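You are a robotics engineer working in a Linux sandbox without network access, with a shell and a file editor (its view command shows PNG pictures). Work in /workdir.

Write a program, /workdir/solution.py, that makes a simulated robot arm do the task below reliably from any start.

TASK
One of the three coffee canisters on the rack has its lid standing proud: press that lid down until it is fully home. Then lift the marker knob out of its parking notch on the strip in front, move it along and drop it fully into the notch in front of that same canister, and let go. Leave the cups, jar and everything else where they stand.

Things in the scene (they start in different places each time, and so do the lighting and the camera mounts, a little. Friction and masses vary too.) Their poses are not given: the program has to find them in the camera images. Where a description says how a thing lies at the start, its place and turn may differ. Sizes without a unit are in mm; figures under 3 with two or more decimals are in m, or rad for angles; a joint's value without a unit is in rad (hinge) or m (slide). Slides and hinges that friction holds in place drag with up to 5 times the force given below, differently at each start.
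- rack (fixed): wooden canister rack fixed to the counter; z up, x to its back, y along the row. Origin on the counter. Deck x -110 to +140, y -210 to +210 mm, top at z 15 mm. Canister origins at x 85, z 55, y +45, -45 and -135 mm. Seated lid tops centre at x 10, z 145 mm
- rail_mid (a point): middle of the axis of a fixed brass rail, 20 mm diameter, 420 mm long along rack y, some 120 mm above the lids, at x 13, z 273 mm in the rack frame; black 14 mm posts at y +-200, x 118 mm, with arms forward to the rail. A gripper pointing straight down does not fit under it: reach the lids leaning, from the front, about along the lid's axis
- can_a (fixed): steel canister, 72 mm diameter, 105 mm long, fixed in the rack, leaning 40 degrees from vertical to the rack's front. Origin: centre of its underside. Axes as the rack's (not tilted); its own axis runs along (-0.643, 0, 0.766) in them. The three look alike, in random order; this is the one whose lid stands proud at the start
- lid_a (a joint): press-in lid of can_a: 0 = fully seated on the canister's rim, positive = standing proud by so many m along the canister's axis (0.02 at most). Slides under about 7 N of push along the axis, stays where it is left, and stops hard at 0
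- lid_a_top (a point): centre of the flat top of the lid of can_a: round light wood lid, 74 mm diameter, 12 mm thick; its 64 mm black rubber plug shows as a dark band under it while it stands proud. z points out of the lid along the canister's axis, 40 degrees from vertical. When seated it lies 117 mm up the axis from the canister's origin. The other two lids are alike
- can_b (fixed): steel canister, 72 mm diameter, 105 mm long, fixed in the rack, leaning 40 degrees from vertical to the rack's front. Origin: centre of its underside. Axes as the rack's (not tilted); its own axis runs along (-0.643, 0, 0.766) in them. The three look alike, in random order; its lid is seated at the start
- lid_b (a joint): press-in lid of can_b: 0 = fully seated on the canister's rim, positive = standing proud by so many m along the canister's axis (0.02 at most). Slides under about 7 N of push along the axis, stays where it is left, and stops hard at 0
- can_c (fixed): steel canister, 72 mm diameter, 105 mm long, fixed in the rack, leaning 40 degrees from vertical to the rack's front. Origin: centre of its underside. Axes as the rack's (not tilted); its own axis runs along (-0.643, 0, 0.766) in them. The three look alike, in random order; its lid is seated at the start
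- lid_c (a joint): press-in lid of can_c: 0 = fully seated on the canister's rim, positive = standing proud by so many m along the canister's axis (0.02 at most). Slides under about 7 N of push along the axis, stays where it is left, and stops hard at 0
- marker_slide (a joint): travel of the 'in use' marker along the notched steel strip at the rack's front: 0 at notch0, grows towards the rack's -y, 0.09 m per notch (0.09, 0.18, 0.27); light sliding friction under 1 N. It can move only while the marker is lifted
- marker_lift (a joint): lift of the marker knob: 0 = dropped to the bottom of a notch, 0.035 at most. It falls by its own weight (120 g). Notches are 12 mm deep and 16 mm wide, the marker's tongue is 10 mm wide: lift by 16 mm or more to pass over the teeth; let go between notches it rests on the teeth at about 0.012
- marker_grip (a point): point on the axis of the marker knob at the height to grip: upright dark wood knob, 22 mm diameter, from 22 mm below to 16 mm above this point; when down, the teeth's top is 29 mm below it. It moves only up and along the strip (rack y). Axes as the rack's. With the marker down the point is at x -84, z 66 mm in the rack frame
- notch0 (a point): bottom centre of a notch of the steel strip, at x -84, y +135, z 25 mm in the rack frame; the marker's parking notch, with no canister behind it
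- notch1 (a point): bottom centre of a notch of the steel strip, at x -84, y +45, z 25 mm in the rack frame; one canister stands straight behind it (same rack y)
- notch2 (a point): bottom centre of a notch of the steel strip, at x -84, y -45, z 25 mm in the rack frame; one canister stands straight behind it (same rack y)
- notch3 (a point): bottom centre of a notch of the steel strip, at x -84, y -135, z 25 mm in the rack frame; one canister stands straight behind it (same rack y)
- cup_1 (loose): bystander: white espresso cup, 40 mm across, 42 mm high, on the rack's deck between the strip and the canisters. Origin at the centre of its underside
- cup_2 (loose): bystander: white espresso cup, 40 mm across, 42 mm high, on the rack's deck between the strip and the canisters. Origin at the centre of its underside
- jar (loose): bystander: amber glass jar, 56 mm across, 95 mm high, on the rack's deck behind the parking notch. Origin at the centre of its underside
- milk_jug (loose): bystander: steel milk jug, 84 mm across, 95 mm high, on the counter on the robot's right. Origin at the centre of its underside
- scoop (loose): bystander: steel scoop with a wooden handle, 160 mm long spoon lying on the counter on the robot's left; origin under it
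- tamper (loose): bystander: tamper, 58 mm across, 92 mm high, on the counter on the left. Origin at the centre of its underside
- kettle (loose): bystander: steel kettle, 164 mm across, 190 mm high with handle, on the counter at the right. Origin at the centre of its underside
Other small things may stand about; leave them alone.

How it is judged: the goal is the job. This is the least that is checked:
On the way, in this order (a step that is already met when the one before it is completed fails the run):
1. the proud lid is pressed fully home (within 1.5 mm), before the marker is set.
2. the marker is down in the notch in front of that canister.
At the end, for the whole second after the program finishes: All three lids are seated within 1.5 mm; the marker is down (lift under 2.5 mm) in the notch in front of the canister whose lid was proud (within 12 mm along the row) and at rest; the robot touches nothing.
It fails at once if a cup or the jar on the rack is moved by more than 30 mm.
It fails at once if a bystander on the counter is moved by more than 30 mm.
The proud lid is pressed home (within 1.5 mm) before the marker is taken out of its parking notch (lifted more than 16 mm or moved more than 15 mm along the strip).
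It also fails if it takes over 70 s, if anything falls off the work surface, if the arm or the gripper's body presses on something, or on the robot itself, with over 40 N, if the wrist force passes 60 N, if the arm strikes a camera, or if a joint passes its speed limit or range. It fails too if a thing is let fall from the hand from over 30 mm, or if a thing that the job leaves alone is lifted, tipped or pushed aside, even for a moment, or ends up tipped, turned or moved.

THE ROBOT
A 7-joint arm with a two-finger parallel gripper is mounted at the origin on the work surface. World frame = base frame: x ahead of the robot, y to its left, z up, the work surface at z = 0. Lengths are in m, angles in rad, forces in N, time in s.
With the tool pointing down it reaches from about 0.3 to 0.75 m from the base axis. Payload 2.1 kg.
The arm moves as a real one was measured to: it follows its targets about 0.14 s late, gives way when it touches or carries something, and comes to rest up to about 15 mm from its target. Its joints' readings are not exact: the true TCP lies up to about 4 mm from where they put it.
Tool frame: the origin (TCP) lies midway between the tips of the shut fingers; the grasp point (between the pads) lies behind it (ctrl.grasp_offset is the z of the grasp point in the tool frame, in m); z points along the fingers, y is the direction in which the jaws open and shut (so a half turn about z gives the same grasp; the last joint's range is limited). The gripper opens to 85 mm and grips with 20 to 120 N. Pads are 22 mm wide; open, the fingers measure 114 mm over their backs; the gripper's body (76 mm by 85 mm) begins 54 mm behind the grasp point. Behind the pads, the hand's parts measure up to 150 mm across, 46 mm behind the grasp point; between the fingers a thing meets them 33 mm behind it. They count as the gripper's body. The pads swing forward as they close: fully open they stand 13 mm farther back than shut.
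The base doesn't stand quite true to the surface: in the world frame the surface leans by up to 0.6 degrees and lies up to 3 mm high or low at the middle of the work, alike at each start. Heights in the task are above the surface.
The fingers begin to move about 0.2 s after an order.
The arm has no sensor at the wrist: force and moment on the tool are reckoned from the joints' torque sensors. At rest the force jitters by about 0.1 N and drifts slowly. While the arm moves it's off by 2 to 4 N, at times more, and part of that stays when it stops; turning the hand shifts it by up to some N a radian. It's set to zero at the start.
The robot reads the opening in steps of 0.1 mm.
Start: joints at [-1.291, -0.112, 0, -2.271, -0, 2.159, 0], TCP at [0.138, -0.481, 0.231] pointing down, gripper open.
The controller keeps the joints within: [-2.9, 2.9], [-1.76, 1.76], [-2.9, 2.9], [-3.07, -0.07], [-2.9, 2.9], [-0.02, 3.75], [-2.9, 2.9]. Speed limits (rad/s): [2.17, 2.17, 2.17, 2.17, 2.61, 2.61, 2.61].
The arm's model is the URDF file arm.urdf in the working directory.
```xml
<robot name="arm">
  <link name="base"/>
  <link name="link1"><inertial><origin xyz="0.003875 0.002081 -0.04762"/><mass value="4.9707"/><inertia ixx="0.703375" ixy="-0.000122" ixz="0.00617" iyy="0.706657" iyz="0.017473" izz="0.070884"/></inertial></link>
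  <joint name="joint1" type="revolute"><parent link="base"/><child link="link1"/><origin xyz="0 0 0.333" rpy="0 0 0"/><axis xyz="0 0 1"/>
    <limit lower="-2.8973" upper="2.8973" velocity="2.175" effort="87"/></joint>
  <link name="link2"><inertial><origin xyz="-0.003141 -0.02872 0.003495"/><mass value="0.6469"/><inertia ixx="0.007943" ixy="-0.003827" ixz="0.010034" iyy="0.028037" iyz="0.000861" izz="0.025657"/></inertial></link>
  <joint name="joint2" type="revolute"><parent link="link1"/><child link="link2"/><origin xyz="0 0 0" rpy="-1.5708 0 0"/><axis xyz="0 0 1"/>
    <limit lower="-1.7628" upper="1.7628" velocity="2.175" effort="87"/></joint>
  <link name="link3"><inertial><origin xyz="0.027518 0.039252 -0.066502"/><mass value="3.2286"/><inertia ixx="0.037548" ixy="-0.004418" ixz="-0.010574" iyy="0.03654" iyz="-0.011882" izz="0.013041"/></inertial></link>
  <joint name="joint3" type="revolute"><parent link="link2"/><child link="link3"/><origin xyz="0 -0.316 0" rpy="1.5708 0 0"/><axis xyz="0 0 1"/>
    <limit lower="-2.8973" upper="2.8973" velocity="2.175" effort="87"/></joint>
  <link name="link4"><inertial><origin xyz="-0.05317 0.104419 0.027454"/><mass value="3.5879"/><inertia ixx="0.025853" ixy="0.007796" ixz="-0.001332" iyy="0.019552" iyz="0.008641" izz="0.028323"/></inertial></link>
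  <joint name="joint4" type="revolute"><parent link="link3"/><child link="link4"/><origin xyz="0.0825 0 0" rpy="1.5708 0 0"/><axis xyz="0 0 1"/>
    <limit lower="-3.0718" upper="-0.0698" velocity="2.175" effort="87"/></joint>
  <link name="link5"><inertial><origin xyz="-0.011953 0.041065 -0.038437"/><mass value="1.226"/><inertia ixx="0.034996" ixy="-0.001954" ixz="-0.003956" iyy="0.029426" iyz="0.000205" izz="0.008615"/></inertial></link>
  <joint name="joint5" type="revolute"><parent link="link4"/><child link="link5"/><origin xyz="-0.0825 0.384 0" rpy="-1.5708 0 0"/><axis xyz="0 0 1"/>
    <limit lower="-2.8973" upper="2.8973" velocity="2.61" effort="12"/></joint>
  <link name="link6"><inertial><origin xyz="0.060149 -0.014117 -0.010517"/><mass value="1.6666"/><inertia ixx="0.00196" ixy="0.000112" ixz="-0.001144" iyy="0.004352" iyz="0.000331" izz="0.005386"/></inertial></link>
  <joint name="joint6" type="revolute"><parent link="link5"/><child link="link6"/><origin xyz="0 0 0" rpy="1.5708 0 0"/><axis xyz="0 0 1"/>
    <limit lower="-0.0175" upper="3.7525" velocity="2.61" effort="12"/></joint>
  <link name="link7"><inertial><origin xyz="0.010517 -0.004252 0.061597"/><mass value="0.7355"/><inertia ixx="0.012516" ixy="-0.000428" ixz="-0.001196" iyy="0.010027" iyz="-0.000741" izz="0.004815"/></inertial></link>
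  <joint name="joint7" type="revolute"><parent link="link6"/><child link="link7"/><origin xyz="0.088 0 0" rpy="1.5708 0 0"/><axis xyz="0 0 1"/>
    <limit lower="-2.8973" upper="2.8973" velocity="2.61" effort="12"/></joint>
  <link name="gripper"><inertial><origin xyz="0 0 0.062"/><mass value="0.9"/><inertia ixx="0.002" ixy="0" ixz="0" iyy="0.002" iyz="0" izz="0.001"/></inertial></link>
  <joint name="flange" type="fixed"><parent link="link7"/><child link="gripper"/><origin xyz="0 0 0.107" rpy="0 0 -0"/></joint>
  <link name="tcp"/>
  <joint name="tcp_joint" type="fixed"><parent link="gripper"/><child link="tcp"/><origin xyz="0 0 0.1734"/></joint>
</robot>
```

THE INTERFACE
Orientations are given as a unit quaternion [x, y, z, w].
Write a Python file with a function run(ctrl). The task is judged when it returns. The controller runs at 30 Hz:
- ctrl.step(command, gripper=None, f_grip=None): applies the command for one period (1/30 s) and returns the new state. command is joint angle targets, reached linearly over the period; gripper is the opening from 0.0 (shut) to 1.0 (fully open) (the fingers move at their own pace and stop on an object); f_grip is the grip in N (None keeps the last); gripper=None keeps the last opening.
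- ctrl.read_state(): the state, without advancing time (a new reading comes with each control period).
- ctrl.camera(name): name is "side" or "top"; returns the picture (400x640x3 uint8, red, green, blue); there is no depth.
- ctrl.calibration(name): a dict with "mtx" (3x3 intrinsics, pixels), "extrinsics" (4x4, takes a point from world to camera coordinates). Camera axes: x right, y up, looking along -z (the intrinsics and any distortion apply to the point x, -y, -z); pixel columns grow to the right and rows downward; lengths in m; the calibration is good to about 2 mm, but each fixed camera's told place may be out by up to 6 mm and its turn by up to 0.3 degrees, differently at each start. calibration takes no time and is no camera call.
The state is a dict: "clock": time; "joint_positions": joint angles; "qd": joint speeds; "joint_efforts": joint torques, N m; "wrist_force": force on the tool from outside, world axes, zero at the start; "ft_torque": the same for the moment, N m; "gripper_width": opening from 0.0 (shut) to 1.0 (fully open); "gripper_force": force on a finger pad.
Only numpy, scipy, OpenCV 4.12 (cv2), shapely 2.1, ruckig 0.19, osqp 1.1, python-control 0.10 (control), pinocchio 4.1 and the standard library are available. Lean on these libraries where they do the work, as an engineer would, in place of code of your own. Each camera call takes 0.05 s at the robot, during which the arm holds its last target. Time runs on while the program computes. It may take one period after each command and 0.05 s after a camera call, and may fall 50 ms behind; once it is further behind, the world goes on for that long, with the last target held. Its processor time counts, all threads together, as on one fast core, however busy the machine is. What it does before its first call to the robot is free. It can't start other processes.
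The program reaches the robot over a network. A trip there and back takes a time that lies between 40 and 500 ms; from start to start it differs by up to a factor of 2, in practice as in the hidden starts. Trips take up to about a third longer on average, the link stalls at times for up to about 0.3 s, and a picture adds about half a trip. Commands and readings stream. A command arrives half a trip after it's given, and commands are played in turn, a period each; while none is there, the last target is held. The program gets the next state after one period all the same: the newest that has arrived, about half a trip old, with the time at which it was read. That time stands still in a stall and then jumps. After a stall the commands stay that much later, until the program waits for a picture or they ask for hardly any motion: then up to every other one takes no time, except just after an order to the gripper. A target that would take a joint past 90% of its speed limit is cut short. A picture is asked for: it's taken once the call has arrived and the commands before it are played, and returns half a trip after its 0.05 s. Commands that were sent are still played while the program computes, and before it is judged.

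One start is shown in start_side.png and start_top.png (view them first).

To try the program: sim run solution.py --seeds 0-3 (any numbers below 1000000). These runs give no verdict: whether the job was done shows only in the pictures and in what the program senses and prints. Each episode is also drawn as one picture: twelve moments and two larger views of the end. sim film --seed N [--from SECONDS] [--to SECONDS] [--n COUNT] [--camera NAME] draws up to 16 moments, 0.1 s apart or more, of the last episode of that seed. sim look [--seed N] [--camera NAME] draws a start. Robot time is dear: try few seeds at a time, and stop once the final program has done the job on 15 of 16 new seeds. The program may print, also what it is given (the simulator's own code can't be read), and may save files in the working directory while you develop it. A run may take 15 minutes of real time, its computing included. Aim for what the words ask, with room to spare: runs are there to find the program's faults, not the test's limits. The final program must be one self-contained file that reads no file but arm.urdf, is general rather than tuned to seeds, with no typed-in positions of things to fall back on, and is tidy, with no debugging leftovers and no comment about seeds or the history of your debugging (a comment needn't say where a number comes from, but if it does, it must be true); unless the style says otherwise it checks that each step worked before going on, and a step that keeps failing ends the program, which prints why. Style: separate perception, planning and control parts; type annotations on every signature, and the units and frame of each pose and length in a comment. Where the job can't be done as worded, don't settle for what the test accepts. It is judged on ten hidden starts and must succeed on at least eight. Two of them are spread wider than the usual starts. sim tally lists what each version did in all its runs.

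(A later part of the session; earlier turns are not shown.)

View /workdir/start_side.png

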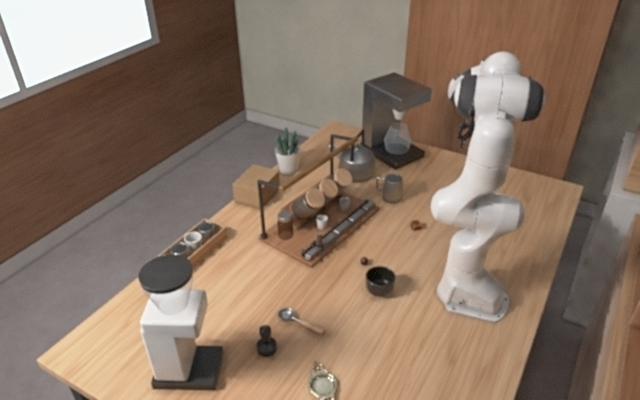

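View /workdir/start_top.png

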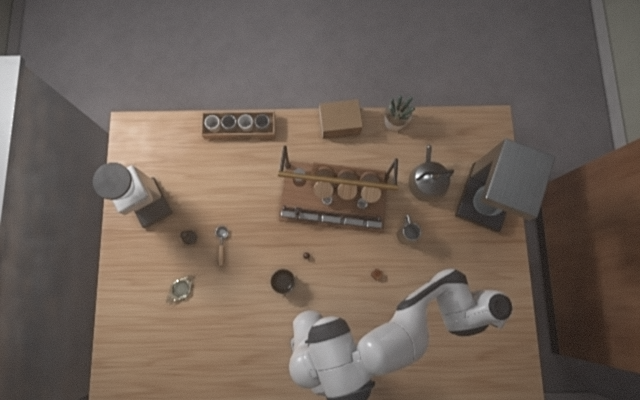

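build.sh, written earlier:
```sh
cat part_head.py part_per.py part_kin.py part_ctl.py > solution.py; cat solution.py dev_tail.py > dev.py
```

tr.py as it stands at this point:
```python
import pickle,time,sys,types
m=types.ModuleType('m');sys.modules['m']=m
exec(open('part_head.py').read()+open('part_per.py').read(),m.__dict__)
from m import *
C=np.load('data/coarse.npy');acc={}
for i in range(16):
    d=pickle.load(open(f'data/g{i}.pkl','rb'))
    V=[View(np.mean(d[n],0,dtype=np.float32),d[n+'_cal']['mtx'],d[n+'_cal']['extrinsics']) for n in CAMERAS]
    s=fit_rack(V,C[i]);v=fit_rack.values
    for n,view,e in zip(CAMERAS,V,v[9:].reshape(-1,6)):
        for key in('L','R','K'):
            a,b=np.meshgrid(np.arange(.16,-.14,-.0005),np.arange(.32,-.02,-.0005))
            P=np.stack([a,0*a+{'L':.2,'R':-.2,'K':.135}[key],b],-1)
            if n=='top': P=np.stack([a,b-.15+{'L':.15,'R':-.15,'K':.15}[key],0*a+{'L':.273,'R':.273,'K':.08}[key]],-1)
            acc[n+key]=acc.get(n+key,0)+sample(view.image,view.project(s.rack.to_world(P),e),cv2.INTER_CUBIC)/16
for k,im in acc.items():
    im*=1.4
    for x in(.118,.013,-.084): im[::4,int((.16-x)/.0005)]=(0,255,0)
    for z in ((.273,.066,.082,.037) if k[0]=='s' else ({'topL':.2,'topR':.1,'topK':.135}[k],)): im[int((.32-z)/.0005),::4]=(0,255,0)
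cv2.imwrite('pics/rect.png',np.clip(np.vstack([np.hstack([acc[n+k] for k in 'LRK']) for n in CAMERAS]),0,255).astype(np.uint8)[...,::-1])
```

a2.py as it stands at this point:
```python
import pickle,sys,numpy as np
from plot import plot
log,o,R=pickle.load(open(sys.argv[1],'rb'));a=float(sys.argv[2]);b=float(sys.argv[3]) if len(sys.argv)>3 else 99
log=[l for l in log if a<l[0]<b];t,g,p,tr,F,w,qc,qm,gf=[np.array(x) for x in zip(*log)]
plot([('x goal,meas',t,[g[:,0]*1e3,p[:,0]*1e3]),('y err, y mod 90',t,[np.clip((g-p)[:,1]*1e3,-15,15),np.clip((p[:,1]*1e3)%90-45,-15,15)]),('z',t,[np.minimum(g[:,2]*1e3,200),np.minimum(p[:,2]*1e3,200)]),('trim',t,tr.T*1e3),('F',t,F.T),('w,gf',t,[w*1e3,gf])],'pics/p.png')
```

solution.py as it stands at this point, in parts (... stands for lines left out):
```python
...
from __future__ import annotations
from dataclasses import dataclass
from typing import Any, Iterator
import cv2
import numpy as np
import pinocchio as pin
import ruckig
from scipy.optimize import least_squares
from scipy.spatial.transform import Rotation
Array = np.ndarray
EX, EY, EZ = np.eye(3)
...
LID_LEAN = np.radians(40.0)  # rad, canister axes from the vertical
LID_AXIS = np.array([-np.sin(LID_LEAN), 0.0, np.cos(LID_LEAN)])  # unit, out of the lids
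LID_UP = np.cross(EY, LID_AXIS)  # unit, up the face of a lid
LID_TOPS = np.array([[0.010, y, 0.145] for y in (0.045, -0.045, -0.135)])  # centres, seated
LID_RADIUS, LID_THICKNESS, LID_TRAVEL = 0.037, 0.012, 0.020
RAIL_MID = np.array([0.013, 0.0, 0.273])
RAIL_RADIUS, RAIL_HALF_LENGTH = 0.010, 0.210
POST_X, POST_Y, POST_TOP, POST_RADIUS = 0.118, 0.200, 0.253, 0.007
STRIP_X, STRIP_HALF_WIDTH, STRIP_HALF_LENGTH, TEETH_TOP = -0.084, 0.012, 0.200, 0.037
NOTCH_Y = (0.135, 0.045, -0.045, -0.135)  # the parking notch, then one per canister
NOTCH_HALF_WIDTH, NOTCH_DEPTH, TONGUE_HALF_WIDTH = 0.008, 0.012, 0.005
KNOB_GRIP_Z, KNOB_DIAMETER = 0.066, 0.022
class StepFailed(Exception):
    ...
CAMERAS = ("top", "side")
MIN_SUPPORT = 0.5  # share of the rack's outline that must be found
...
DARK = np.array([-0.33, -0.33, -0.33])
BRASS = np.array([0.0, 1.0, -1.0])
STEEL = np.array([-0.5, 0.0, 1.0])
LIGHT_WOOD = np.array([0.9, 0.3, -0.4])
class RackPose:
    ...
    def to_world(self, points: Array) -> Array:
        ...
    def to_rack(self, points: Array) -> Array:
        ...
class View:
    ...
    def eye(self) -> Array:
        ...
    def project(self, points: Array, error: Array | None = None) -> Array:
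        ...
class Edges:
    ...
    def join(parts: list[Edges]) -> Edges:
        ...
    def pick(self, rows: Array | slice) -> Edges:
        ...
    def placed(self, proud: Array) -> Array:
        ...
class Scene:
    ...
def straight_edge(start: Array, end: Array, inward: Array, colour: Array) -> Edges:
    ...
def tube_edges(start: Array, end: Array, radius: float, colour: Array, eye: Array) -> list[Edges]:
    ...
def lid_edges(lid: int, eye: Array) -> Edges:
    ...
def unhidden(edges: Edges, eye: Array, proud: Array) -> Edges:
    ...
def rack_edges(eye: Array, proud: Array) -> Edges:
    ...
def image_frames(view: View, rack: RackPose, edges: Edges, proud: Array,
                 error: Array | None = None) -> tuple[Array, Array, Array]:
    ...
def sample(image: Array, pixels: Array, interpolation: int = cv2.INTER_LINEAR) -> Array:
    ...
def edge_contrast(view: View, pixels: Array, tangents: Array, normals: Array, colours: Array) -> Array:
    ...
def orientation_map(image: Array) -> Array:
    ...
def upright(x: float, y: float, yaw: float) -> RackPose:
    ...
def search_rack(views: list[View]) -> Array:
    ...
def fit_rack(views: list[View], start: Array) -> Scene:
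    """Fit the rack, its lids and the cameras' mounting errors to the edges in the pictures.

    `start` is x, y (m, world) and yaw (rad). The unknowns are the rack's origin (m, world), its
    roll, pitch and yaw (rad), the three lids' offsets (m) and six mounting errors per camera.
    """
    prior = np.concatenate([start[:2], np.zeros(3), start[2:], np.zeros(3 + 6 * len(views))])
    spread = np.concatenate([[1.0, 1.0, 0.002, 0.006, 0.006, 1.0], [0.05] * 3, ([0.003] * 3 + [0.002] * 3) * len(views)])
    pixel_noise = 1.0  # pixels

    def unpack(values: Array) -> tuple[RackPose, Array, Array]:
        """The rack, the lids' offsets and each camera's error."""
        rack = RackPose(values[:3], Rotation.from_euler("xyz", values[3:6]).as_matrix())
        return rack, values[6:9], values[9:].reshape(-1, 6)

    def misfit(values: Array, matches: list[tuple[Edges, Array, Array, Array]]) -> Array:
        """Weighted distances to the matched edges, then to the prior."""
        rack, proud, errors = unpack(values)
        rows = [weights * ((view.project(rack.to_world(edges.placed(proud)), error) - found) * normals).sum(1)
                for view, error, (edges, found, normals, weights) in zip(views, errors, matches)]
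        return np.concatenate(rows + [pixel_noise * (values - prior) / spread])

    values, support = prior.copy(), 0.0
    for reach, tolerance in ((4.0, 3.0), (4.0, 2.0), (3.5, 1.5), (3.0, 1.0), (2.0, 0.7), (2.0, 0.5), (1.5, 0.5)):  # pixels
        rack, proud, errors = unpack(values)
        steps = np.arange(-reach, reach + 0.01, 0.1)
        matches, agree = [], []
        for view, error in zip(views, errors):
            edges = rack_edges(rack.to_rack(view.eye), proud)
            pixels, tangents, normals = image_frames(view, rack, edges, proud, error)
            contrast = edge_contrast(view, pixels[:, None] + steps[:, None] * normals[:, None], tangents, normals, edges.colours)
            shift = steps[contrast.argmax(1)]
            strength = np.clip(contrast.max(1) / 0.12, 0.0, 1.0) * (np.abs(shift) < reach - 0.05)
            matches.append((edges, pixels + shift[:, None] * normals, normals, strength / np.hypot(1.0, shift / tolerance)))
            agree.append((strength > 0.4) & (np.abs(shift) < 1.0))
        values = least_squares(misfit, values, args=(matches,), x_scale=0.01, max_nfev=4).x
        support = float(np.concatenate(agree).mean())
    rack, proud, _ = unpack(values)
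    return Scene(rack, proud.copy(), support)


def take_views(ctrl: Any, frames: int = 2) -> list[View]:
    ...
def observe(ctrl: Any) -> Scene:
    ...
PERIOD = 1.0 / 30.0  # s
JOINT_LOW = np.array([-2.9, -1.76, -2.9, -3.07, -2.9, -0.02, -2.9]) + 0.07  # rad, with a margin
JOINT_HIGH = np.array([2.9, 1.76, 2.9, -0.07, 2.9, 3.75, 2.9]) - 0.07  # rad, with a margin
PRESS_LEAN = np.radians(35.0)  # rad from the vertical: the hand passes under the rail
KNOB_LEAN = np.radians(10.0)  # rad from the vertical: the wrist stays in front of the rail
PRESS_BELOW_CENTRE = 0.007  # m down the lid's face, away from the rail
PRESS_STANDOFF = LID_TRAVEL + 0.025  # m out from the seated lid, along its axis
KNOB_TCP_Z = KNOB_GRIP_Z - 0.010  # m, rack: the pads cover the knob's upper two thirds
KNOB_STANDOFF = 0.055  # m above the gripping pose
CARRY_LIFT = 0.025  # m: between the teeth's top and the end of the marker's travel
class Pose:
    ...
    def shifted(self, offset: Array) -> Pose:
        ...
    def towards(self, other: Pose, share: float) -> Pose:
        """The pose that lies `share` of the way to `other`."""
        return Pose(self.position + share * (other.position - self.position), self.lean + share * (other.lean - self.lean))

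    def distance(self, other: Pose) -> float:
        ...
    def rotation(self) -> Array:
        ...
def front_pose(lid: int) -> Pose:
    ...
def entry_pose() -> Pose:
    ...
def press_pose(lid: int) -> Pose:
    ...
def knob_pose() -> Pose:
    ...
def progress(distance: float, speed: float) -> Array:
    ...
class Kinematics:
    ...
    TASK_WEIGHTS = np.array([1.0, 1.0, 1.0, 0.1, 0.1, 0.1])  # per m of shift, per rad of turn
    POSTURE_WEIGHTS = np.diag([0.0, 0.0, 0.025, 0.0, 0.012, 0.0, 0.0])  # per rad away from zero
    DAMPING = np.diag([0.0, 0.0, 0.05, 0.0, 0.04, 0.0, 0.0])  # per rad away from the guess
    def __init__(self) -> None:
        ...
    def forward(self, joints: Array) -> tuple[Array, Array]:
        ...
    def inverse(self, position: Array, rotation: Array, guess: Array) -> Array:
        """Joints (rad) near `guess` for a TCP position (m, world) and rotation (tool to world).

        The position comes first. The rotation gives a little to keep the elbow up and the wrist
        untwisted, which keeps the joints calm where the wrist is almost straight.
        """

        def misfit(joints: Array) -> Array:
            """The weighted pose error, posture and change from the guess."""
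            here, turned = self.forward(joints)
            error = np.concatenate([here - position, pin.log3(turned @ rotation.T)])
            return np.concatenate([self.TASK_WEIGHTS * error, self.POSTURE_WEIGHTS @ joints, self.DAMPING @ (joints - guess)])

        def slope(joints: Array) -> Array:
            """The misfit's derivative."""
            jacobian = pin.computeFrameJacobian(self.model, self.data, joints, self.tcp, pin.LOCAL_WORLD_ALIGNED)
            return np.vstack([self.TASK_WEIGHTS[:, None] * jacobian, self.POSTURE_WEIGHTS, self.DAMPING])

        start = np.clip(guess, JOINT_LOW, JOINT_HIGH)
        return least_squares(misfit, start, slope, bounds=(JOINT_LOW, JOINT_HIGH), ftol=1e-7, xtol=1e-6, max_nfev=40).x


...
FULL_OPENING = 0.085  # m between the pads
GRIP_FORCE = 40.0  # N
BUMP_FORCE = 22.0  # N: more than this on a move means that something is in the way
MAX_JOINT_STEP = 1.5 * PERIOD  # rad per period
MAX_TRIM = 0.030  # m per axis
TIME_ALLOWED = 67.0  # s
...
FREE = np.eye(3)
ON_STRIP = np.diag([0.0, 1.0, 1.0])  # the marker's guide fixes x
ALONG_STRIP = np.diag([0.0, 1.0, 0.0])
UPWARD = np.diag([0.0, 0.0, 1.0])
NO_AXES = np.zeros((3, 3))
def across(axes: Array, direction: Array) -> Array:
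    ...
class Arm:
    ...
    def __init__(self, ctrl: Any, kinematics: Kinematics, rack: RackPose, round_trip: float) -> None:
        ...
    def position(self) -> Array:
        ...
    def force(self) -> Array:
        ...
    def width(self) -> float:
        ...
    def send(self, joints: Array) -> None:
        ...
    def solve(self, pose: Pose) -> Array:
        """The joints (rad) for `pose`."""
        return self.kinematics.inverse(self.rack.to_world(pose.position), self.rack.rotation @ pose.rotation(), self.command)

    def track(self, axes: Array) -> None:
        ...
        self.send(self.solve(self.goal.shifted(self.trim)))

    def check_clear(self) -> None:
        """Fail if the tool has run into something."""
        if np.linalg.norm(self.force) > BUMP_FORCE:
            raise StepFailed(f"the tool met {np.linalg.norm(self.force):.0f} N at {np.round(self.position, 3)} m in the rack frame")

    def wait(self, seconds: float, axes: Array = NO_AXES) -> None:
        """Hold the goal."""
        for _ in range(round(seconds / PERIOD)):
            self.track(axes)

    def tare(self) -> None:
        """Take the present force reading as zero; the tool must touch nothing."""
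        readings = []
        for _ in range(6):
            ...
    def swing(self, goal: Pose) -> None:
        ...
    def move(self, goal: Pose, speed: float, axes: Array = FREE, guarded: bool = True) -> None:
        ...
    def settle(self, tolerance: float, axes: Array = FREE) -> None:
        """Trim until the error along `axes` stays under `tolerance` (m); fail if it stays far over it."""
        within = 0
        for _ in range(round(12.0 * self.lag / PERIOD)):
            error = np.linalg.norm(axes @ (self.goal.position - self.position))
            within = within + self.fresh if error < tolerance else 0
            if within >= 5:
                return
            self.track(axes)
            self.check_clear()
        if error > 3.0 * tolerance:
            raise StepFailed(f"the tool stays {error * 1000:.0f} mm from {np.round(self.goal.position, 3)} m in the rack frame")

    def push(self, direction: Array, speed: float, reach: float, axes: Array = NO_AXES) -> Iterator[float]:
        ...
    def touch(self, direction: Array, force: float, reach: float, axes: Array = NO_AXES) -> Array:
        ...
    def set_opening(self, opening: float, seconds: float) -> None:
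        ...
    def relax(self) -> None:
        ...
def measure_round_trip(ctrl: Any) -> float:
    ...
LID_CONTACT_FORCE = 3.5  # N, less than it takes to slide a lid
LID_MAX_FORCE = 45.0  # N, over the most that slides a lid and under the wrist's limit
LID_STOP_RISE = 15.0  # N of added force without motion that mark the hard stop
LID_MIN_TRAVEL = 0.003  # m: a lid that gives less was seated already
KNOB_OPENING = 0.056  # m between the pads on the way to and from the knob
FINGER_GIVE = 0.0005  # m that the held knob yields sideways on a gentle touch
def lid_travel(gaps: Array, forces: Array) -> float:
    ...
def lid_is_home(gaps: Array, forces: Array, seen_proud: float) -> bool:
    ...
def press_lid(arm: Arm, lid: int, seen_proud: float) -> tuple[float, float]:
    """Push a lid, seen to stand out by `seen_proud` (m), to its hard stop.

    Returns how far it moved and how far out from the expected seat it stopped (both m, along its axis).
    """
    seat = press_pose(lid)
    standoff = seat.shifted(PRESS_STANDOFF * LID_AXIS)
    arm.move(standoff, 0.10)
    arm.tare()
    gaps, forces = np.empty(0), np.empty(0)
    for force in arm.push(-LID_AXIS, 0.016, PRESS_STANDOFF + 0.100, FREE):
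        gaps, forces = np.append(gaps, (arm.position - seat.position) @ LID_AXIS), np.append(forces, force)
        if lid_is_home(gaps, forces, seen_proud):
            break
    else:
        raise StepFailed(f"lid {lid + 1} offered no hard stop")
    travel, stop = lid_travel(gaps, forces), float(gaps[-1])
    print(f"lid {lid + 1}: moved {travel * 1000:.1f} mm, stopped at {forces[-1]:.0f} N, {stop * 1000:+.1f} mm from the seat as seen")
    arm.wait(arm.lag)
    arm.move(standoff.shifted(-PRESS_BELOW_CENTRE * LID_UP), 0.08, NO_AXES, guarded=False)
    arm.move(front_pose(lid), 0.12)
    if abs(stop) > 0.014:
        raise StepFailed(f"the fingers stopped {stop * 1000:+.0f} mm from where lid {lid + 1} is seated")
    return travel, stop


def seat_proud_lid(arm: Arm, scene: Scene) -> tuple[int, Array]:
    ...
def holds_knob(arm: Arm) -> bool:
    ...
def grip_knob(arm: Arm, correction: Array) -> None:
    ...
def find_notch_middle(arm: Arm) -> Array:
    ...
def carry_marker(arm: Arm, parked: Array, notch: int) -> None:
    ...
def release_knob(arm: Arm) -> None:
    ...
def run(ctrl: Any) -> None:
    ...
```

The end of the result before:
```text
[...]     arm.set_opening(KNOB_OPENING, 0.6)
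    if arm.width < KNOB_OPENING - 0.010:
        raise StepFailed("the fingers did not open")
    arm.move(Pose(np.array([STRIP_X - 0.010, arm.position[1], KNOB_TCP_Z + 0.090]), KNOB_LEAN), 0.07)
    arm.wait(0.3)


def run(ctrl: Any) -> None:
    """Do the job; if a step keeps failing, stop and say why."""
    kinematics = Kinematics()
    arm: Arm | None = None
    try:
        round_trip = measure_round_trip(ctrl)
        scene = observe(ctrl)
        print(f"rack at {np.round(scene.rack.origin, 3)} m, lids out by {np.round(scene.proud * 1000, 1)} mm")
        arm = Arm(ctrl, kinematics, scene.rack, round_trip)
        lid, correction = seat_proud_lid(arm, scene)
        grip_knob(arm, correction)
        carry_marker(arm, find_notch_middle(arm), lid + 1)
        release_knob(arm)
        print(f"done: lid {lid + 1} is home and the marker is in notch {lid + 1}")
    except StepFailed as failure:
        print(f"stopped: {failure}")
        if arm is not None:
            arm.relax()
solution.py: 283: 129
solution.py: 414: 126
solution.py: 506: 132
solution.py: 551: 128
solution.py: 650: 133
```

```bash
cd /workdir; python3 - <<'E'
def rep(f,*prs):
    s=open(f).read()
    for a,b in prs:
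        assert a in s,a; s=s.replace(a,b)
    open(f,'w').write(s)
rep('part_ctl.py',
('''    def wait(self, seconds: float, axes: Array = NO_AXES) -> None:
        """Hold the goal."""
        for _ in range(round(seconds / PERIOD)):
            self.track(axes)''','''    def wait(self, seconds: float) -> None:
        """Hold the goal."""
        for _ in range(round(seconds / PERIOD)):
            self.track(NO_AXES)'''),
('''        if np.linalg.norm(self.force) > BUMP_FORCE:
            raise StepFailed(f"the tool met {np.linalg.norm(self.force):.0f} N at''','''        force = np.linalg.norm(self.force)
        if force > BUMP_FORCE:
            raise StepFailed(f"the tool met {force:.0f} N at'''),
('''        return self.kinematics.inverse(self.rack.to_world(pose.position), self.rack.rotation @ pose.rotation(), self.command)''','''        position, rotation = self.rack.to_world(pose.position), self.rack.rotation @ pose.rotation()
        return self.kinematics.inverse(position, rotation, self.command)'''),
('''mm from {np.round(self.goal.position, 3)} m in the rack frame")''','''mm from "
                             f"{np.round(self.goal.position, 3)} m in the rack frame")'''),
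('''stopped at {forces[-1]:.0f} N, {stop''','''stopped at {forces[-1]:.0f} N, "
          f"{stop'''))
rep('part_per.py',
('''    for reach, tolerance in ((4.0, 3.0), (4.0, 2.0), (3.5, 1.5), (3.0, 1.0), (2.0, 0.7), (2.0, 0.5), (1.5, 0.5)):  # pixels
''','''    # Each round looks for edges within `reach` and trusts those beyond `tolerance` less (pixels).
    for reach, tolerance in ((4.0, 3.0), (4.0, 2.0), (3.5, 1.5), (3.0, 1.0), (2.0, 0.7), (2.0, 0.5), (1.5, 0.5)):
'''),
('''            contrast = edge_contrast(view, pixels[:, None] + steps[:, None] * normals[:, None], tangents''','''            candidates = pixels[:, None] + steps[:, None] * normals[:, None]
            contrast = edge_contrast(view, candidates, tangents'''))
rep('part_kin.py',
('''        return Pose(self.position + share * (other.position - self.position), self.lean + share * (other.lean - self.lean))''','''        return Pose(self.position + share * (other.position - self.position),
                    self.lean + share * (other.lean - self.lean))'''),
('''        return least_squares(misfit, start, slope, bounds=(JOINT_LOW, JOINT_HIGH), ftol=1e-7, xtol=1e-6, max_nfev=40).x''','''        limits = (JOINT_LOW, JOINT_HIGH)
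        return least_squares(misfit, start, slope, bounds=limits, ftol=1e-7, xtol=1e-6, max_nfev=40).x'''))
E
sh build.sh; sim run solution.py --seeds 100-103
```

```text
seed 100: ran (44.63 s, 1.68 s of it while the program computed)
  peaks (forces smoothed over 0.04 s; joint_speed as a share of its limit): {'wrist_N': 28.53, 'joint_speed': 0.38}
  printed:
    rack at [ 0.608 -0.094 -0.001] m, lids out by [-1.2  9.7 -2.4] mm
    lid 2: moved 10.6 mm, stopped at 27 N, +0.2 mm from the seat as seen
    parking notch: felt +5.5 mm along the row from where it was seen
    notch 2: the marker came down +0.2 mm from its parked height
    done: lid 2 is home and the marker is in notch 2
seed 101: ran (45.35 s, 1.77 s of it while the program computed)
  peaks (forces smoothed over 0.04 s; joint_speed as a share of its limit): {'wrist_N': 34.33, 'joint_speed': 0.58}
  printed:
    rack at [0.546 0.024 0.   ] m, lids out by [-1.4 -0.2  9.5] mm
    lid 3: moved 8.8 mm, stopped at 29 N, +0.9 mm from the seat as seen
    parking notch: felt +3.1 mm along the row from where it was seen
    notch 3: the marker came down +1.0 mm from its parked height
    done: lid 3 is home and the marker is in notch 3
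seed 102: ran (44.74 s, 1.78 s of it while the program computed)
  peaks (forces smoothed over 0.04 s; joint_speed as a share of its limit): {'wrist_N': 30.59, 'joint_speed': 0.38}
  printed:
    rack at [0.615 0.013 0.001] m, lids out by [-0.9 12.1 -0.5] mm
    lid 2: moved 11.8 mm, stopped at 27 N, +1.3 mm from the seat as seen
    parking notch: felt +0.6 mm along the row from where it was seen
    notch 2: the marker came down +0.8 mm from its parked height
    done: lid 2 is home and the marker is in notch 2
seed 103: ran (44.98 s, 1.75 s of it while the program computed)
  peaks (forces smoothed over 0.04 s; joint_speed as a share of its limit): {'wrist_N': 31.83, 'joint_speed': 0.38}
  printed:
    rack at [ 0.565 -0.015 -0.   ] m, lids out by [11.6 -1.1 -0.7] mm
    lid 1: moved 12.5 mm, stopped at 26 N, -0.9 mm from the seat as seen
    parking notch: felt -10.8 mm along the row from where it was seen
    notch 1: the marker came down +0.6 mm from its parked height
    done: lid 1 is home and the marker is in notch 1
seed 100 drawn, picture: /workdir/pics/film_27_100.png
seed 101 drawn, picture: /workdir/pics/film_27_101.png
seed 102 drawn, picture: /workdir/pics/film_27_102.png
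seed 103 drawn, picture: /workdir/pics/film_27_103.png
4 run
```

```bash
cd /workdir; sim run solution.py --seeds 104-109 | grep -v drawn
cat > ends.py <<'E'
import cv2,glob,numpy as np,sys
T=[]
for s in range(int(sys.argv[1]),int(sys.argv[2])+1):
    im=cv2.imread(sorted(glob.glob(f'pics/film_*_{s}.png'))[-1]);c=cv2.resize(im[830:1020,790:1020],None,fx=2.2,fy=2.2,interpolation=cv2.INTER_CUBIC)
    cv2.putText(c,str(s),(5,25),0,.8,(0,255,255),2);T.append(c)
while len(T)%4:T.append(0*T[0])
cv2.imwrite('pics/p.png',np.vstack([np.hstack(T[i:i+4]) for i in range(0,len(T),4)]))
E
python3 ends.py 100 109
```

View /workdir/pics/p.png

```text
seed 104: ran (44.91 s, 1.88 s of it while the program computed)
  peaks (forces smoothed over 0.04 s; joint_speed as a share of its limit): {'wrist_N': 28.99, 'joint_speed': 0.57}
  printed:
    rack at [ 0.609  0.086 -0.   ] m, lids out by [-1.5 10.3 -1.7] mm
    lid 2: moved 10.7 mm, stopped at 27 N, -5.5 mm from the seat as seen
    parking notch: felt -1.2 mm along the row from where it was seen
    notch 2: the marker came down +0.3 mm from its parked height
    done: lid 2 is home and the marker is in notch 2
seed 105: ran (47.52 s, 1.73 s of it while the program computed)
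  peaks (forces smoothed over 0.04 s; joint_speed as a share of its limit): {'wrist_N': 29.14, 'joint_speed': 0.38}
  printed:
    rack at [ 0.613  0.136 -0.   ] m, lids out by [-0.1  0.4 10.1] mm
    lid 3: moved 10.1 mm, stopped at 27 N, -0.2 mm from the seat as seen
    parking notch: felt -2.9 mm along the row from where it was seen
    notch 3: the marker came down +1.2 mm from its parked height
    done: lid 3 is home and the marker is in notch 3
seed 106: ran (45.08 s, 1.76 s of it while the program computed)
  peaks (forces smoothed over 0.04 s; joint_speed as a share of its limit): {'wrist_N': 30.7, 'joint_speed': 0.42}
  printed:
    rack at [ 0.6   -0.041  0.   ] m, lids out by [-1.6  8.2 -0.9] mm
    lid 2: moved 9.0 mm, stopped at 26 N, +0.4 mm from the seat as seen
    parking notch: felt +4.1 mm along the row from where it was seen
    notch 2: the marker came down +0.4 mm from its parked height
    done: lid 2 is home and the marker is in notch 2
seed 107: ran (44.25 s, 1.79 s of it while the program computed)
  peaks (forces smoothed over 0.04 s; joint_speed as a share of its limit): {'wrist_N': 31.06, 'joint_speed': 0.38}
  printed:
    rack at [ 0.599 -0.033 -0.001] m, lids out by [10.1 -1.8  3. ] mm
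    lid 1: moved 10.2 mm, stopped at 28 N, +1.3 mm from the seat as seen
    parking notch: felt +5.7 mm along the row from where it was seen
    notch 1: the marker came down +0.1 mm from its parked height
    done: lid 1 is home and the marker is in notch 1
seed 108: ran (43.33 s, 1.73 s of it while the program computed)
  peaks (forces smoothed over 0.04 s; joint_speed as a share of its limit): {'wrist_N': 29.81, 'joint_speed': 0.38}
  printed:
    rack at [ 0.603 -0.08  -0.   ] m, lids out by [ 7.4 -0.9  2. ] mm
    lid 1: moved 8.9 mm, stopped at 29 N, +0.9 mm from the seat as seen
    parking notch: felt +1.9 mm along the row from where it was seen
    notch 1: the marker came down +0.5 mm from its parked height
    done: lid 1 is home and the marker is in notch 1
seed 109: ran (44.13 s, 1.67 s of it while the program computed)
  peaks (forces smoothed over 0.04 s; joint_speed as a share of its limit): {'wrist_N': 31.26, 'joint_speed': 0.42}
  printed:
    rack at [ 0.508  0.087 -0.001] m, lids out by [ 9.9 -1.8 -0.7] mm
    lid 1: moved 11.3 mm, stopped at 27 N, -1.8 mm from the seat as seen
    parking notch: felt +4.4 mm along the row from where it was seen
    notch 1: the marker came down +0.2 mm from its parked height
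    done: lid 1 is home and the marker is in notch 1
6 run
```

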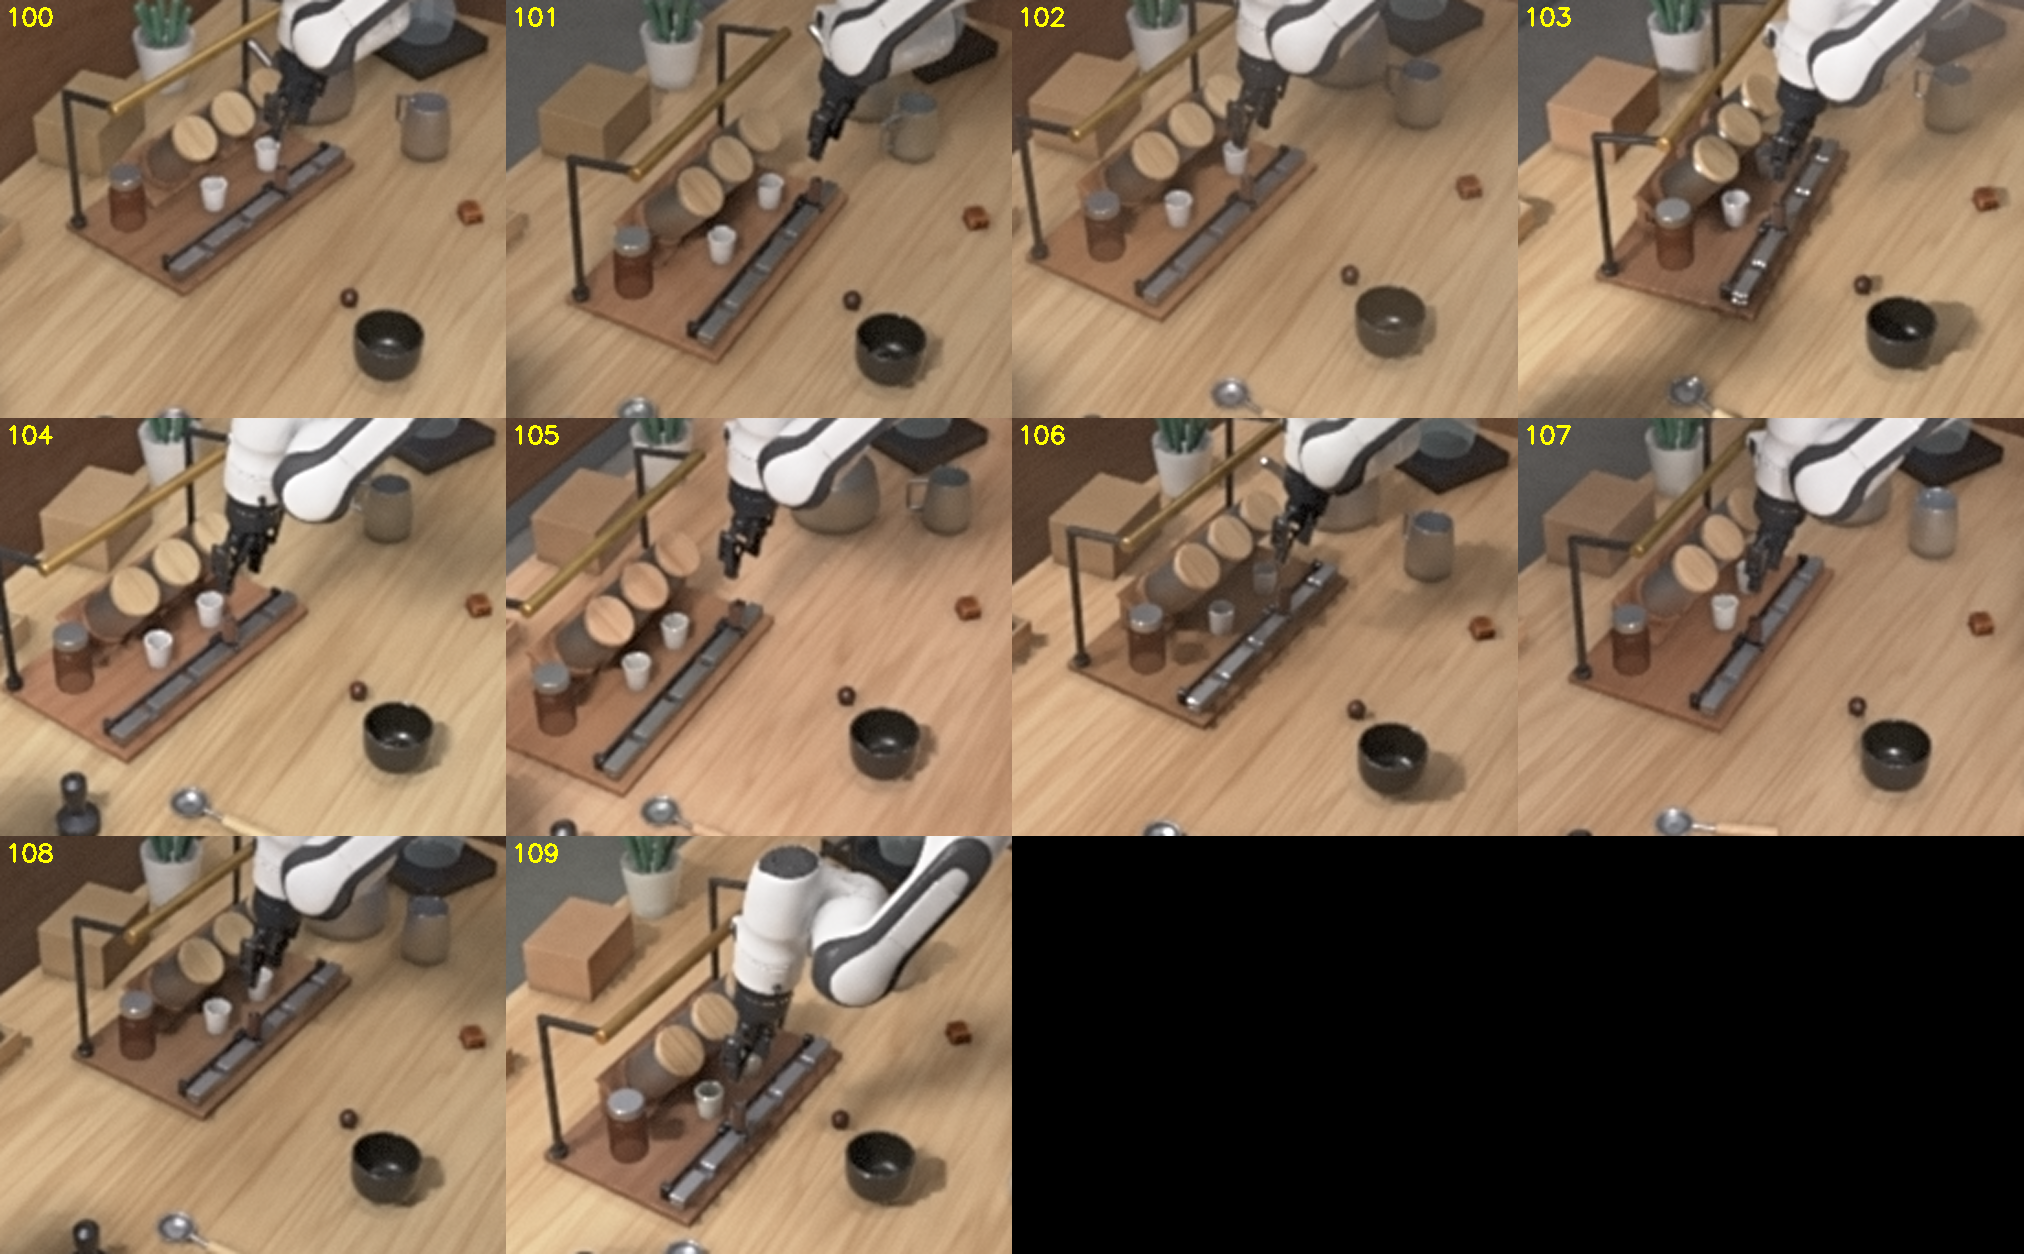

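```bash
cd /workdir; sim run solution.py --seeds 110-115 | grep -v drawn; python3 ends.py 110 115; sim tally
```

View /workdir/pics/p.png

```text
seed 110: ran (45.38 s, 1.74 s of it while the program computed)
  peaks (forces smoothed over 0.04 s; joint_speed as a share of its limit): {'wrist_N': 30.91, 'joint_speed': 0.38}
  printed:
    rack at [0.589 0.054 0.001] m, lids out by [ 0.9 12.4 -3. ] mm
    lid 2: moved 14.5 mm, stopped at 27 N, -5.1 mm from the seat as seen
    parking notch: felt +2.7 mm along the row from where it was seen
    notch 2: the marker came down +1.1 mm from its parked height
    done: lid 2 is home and the marker is in notch 2
seed 111: ran (45.55 s, 1.8 s of it while the program computed)
  peaks (forces smoothed over 0.04 s; joint_speed as a share of its limit): {'wrist_N': 30.14, 'joint_speed': 0.34}
  printed:
    rack at [ 0.553 -0.153 -0.   ] m, lids out by [-1.7  0.2 10.9] mm
    lid 3: moved 11.9 mm, stopped at 27 N, +2.3 mm from the seat as seen
    parking notch: felt +8.1 mm along the row from where it was seen
    notch 3: the marker came down +1.2 mm from its parked height
    done: lid 3 is home and the marker is in notch 3
seed 112: ran (45.55 s, 1.7 s of it while the program computed)
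  peaks (forces smoothed over 0.04 s; joint_speed as a share of its limit): {'wrist_N': 32.21, 'joint_speed': 0.38}
  printed:
    rack at [0.553 0.02  0.001] m, lids out by [-1.  12.9 -0.3] mm
    lid 2: moved 12.9 mm, stopped at 27 N, -1.5 mm from the seat as seen
    parking notch: felt -0.8 mm along the row from where it was seen
    notch 2: the marker came down +0.8 mm from its parked height
    done: lid 2 is home and the marker is in notch 2
seed 113: ran (47.7 s, 1.78 s of it while the program computed)
  peaks (forces smoothed over 0.04 s; joint_speed as a share of its limit): {'wrist_N': 30.01, 'joint_speed': 0.58}
  printed:
    rack at [ 0.534  0.034 -0.   ] m, lids out by [-2.1 -1.4 11.2] mm
    lid 3: moved 12.0 mm, stopped at 27 N, +3.8 mm from the seat as seen
    parking notch: felt -1.0 mm along the row from where it was seen
    notch 3: the marker came down +0.7 mm from its parked height
    done: lid 3 is home and the marker is in notch 3
seed 114: ran (47.28 s, 1.74 s of it while the program computed)
  peaks (forces smoothed over 0.04 s; joint_speed as a share of its limit): {'wrist_N': 31.0, 'joint_speed': 0.38}
  printed:
    rack at [ 0.543  0.02  -0.   ] m, lids out by [-3.  -2.5  7.9] mm
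    lid 3: moved 11.2 mm, stopped at 28 N, -2.9 mm from the seat as seen
    parking notch: felt +5.4 mm along the row from where it was seen
    notch 3: the marker came down +0.8 mm from its parked height
    done: lid 3 is home and the marker is in notch 3
seed 115: ran (45.39 s, 1.79 s of it while the program computed)
  peaks (forces smoothed over 0.04 s; joint_speed as a share of its limit): {'wrist_N': 25.07, 'joint_speed': 0.38}
  printed:
    rack at [0.587 0.015 0.   ] m, lids out by [-1.2 -0.9 11.5] mm
    lid 3: moved 11.2 mm, stopped at 25 N, +0.5 mm from the seat as seen
    parking notch: felt +2.2 mm along the row from where it was seen
    notch 3: the marker came down +1.0 mm from its parked height
    done: lid 3 is home and the marker is in notch 3
6 run
version 1, grab.py: 2 runs, on seeds 0-1; peak wrist force 0 N, highest fall 0 mm, largest shift of a thing to be left alone 0 mm
version 2, grab.py: 14 runs, on seeds 2-15; peak wrist force 0 N, highest fall 0 mm, largest shift of a thing to be left alone 0 mm
version 3, e1.py: 1 runs, on seeds 0; peak wrist force 46 N, highest fall 0 mm, largest shift of a thing to be left alone 0 mm
version 4, dev.py: 2 runs, on seeds 0-1; peak wrist force 31 N, highest fall 0 mm, largest shift of a thing to be left alone 0 mm
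version 5, dev2.py: 2 runs, on seeds 2-3; peak wrist force 31 N, highest fall 0 mm, largest shift of a thing to be left alone 0 mm
version 6, d1.py: 1 runs, on seeds 15; peak wrist force 48 N, highest fall 0 mm, largest shift of a thing to be left alone 0 mm
version 7, d2.py: 1 runs, on seeds 10; peak wrist force 32 N, highest fall 0 mm, largest shift of a thing to be left alone 0 mm
version 8, solution.py as it stands: 16 runs, on seeds 100-115; peak wrist force 34 N, highest fall 0 mm, largest shift of a thing to be left alone 0 mm
```

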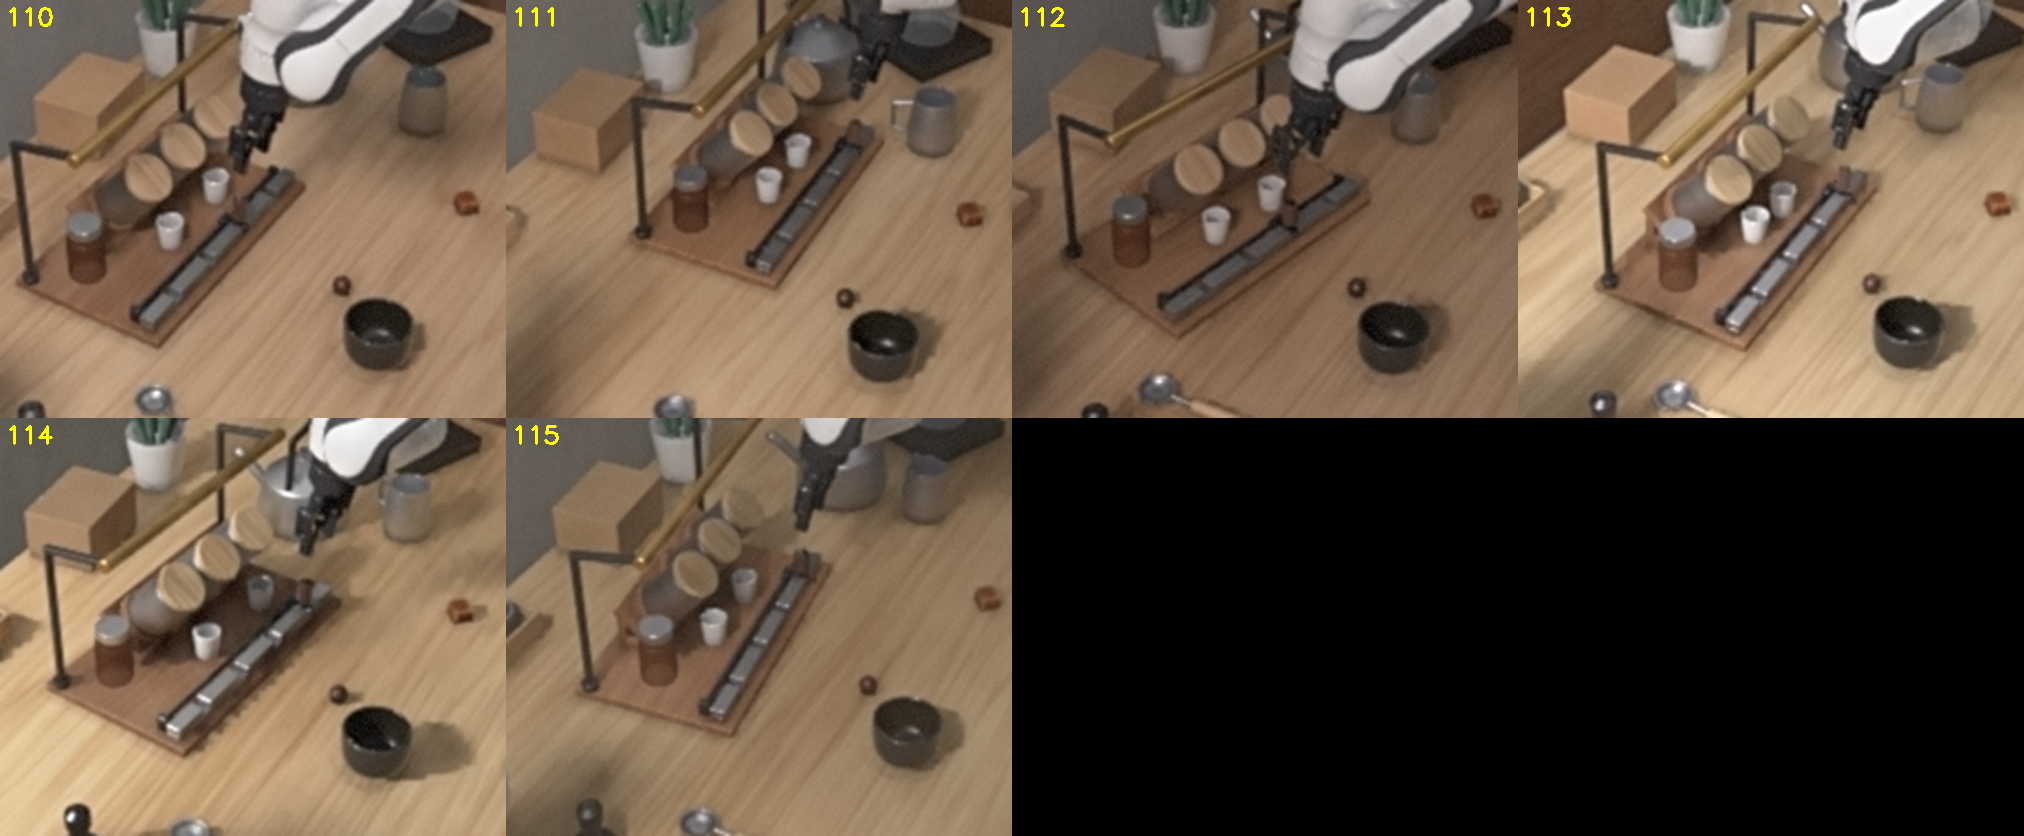

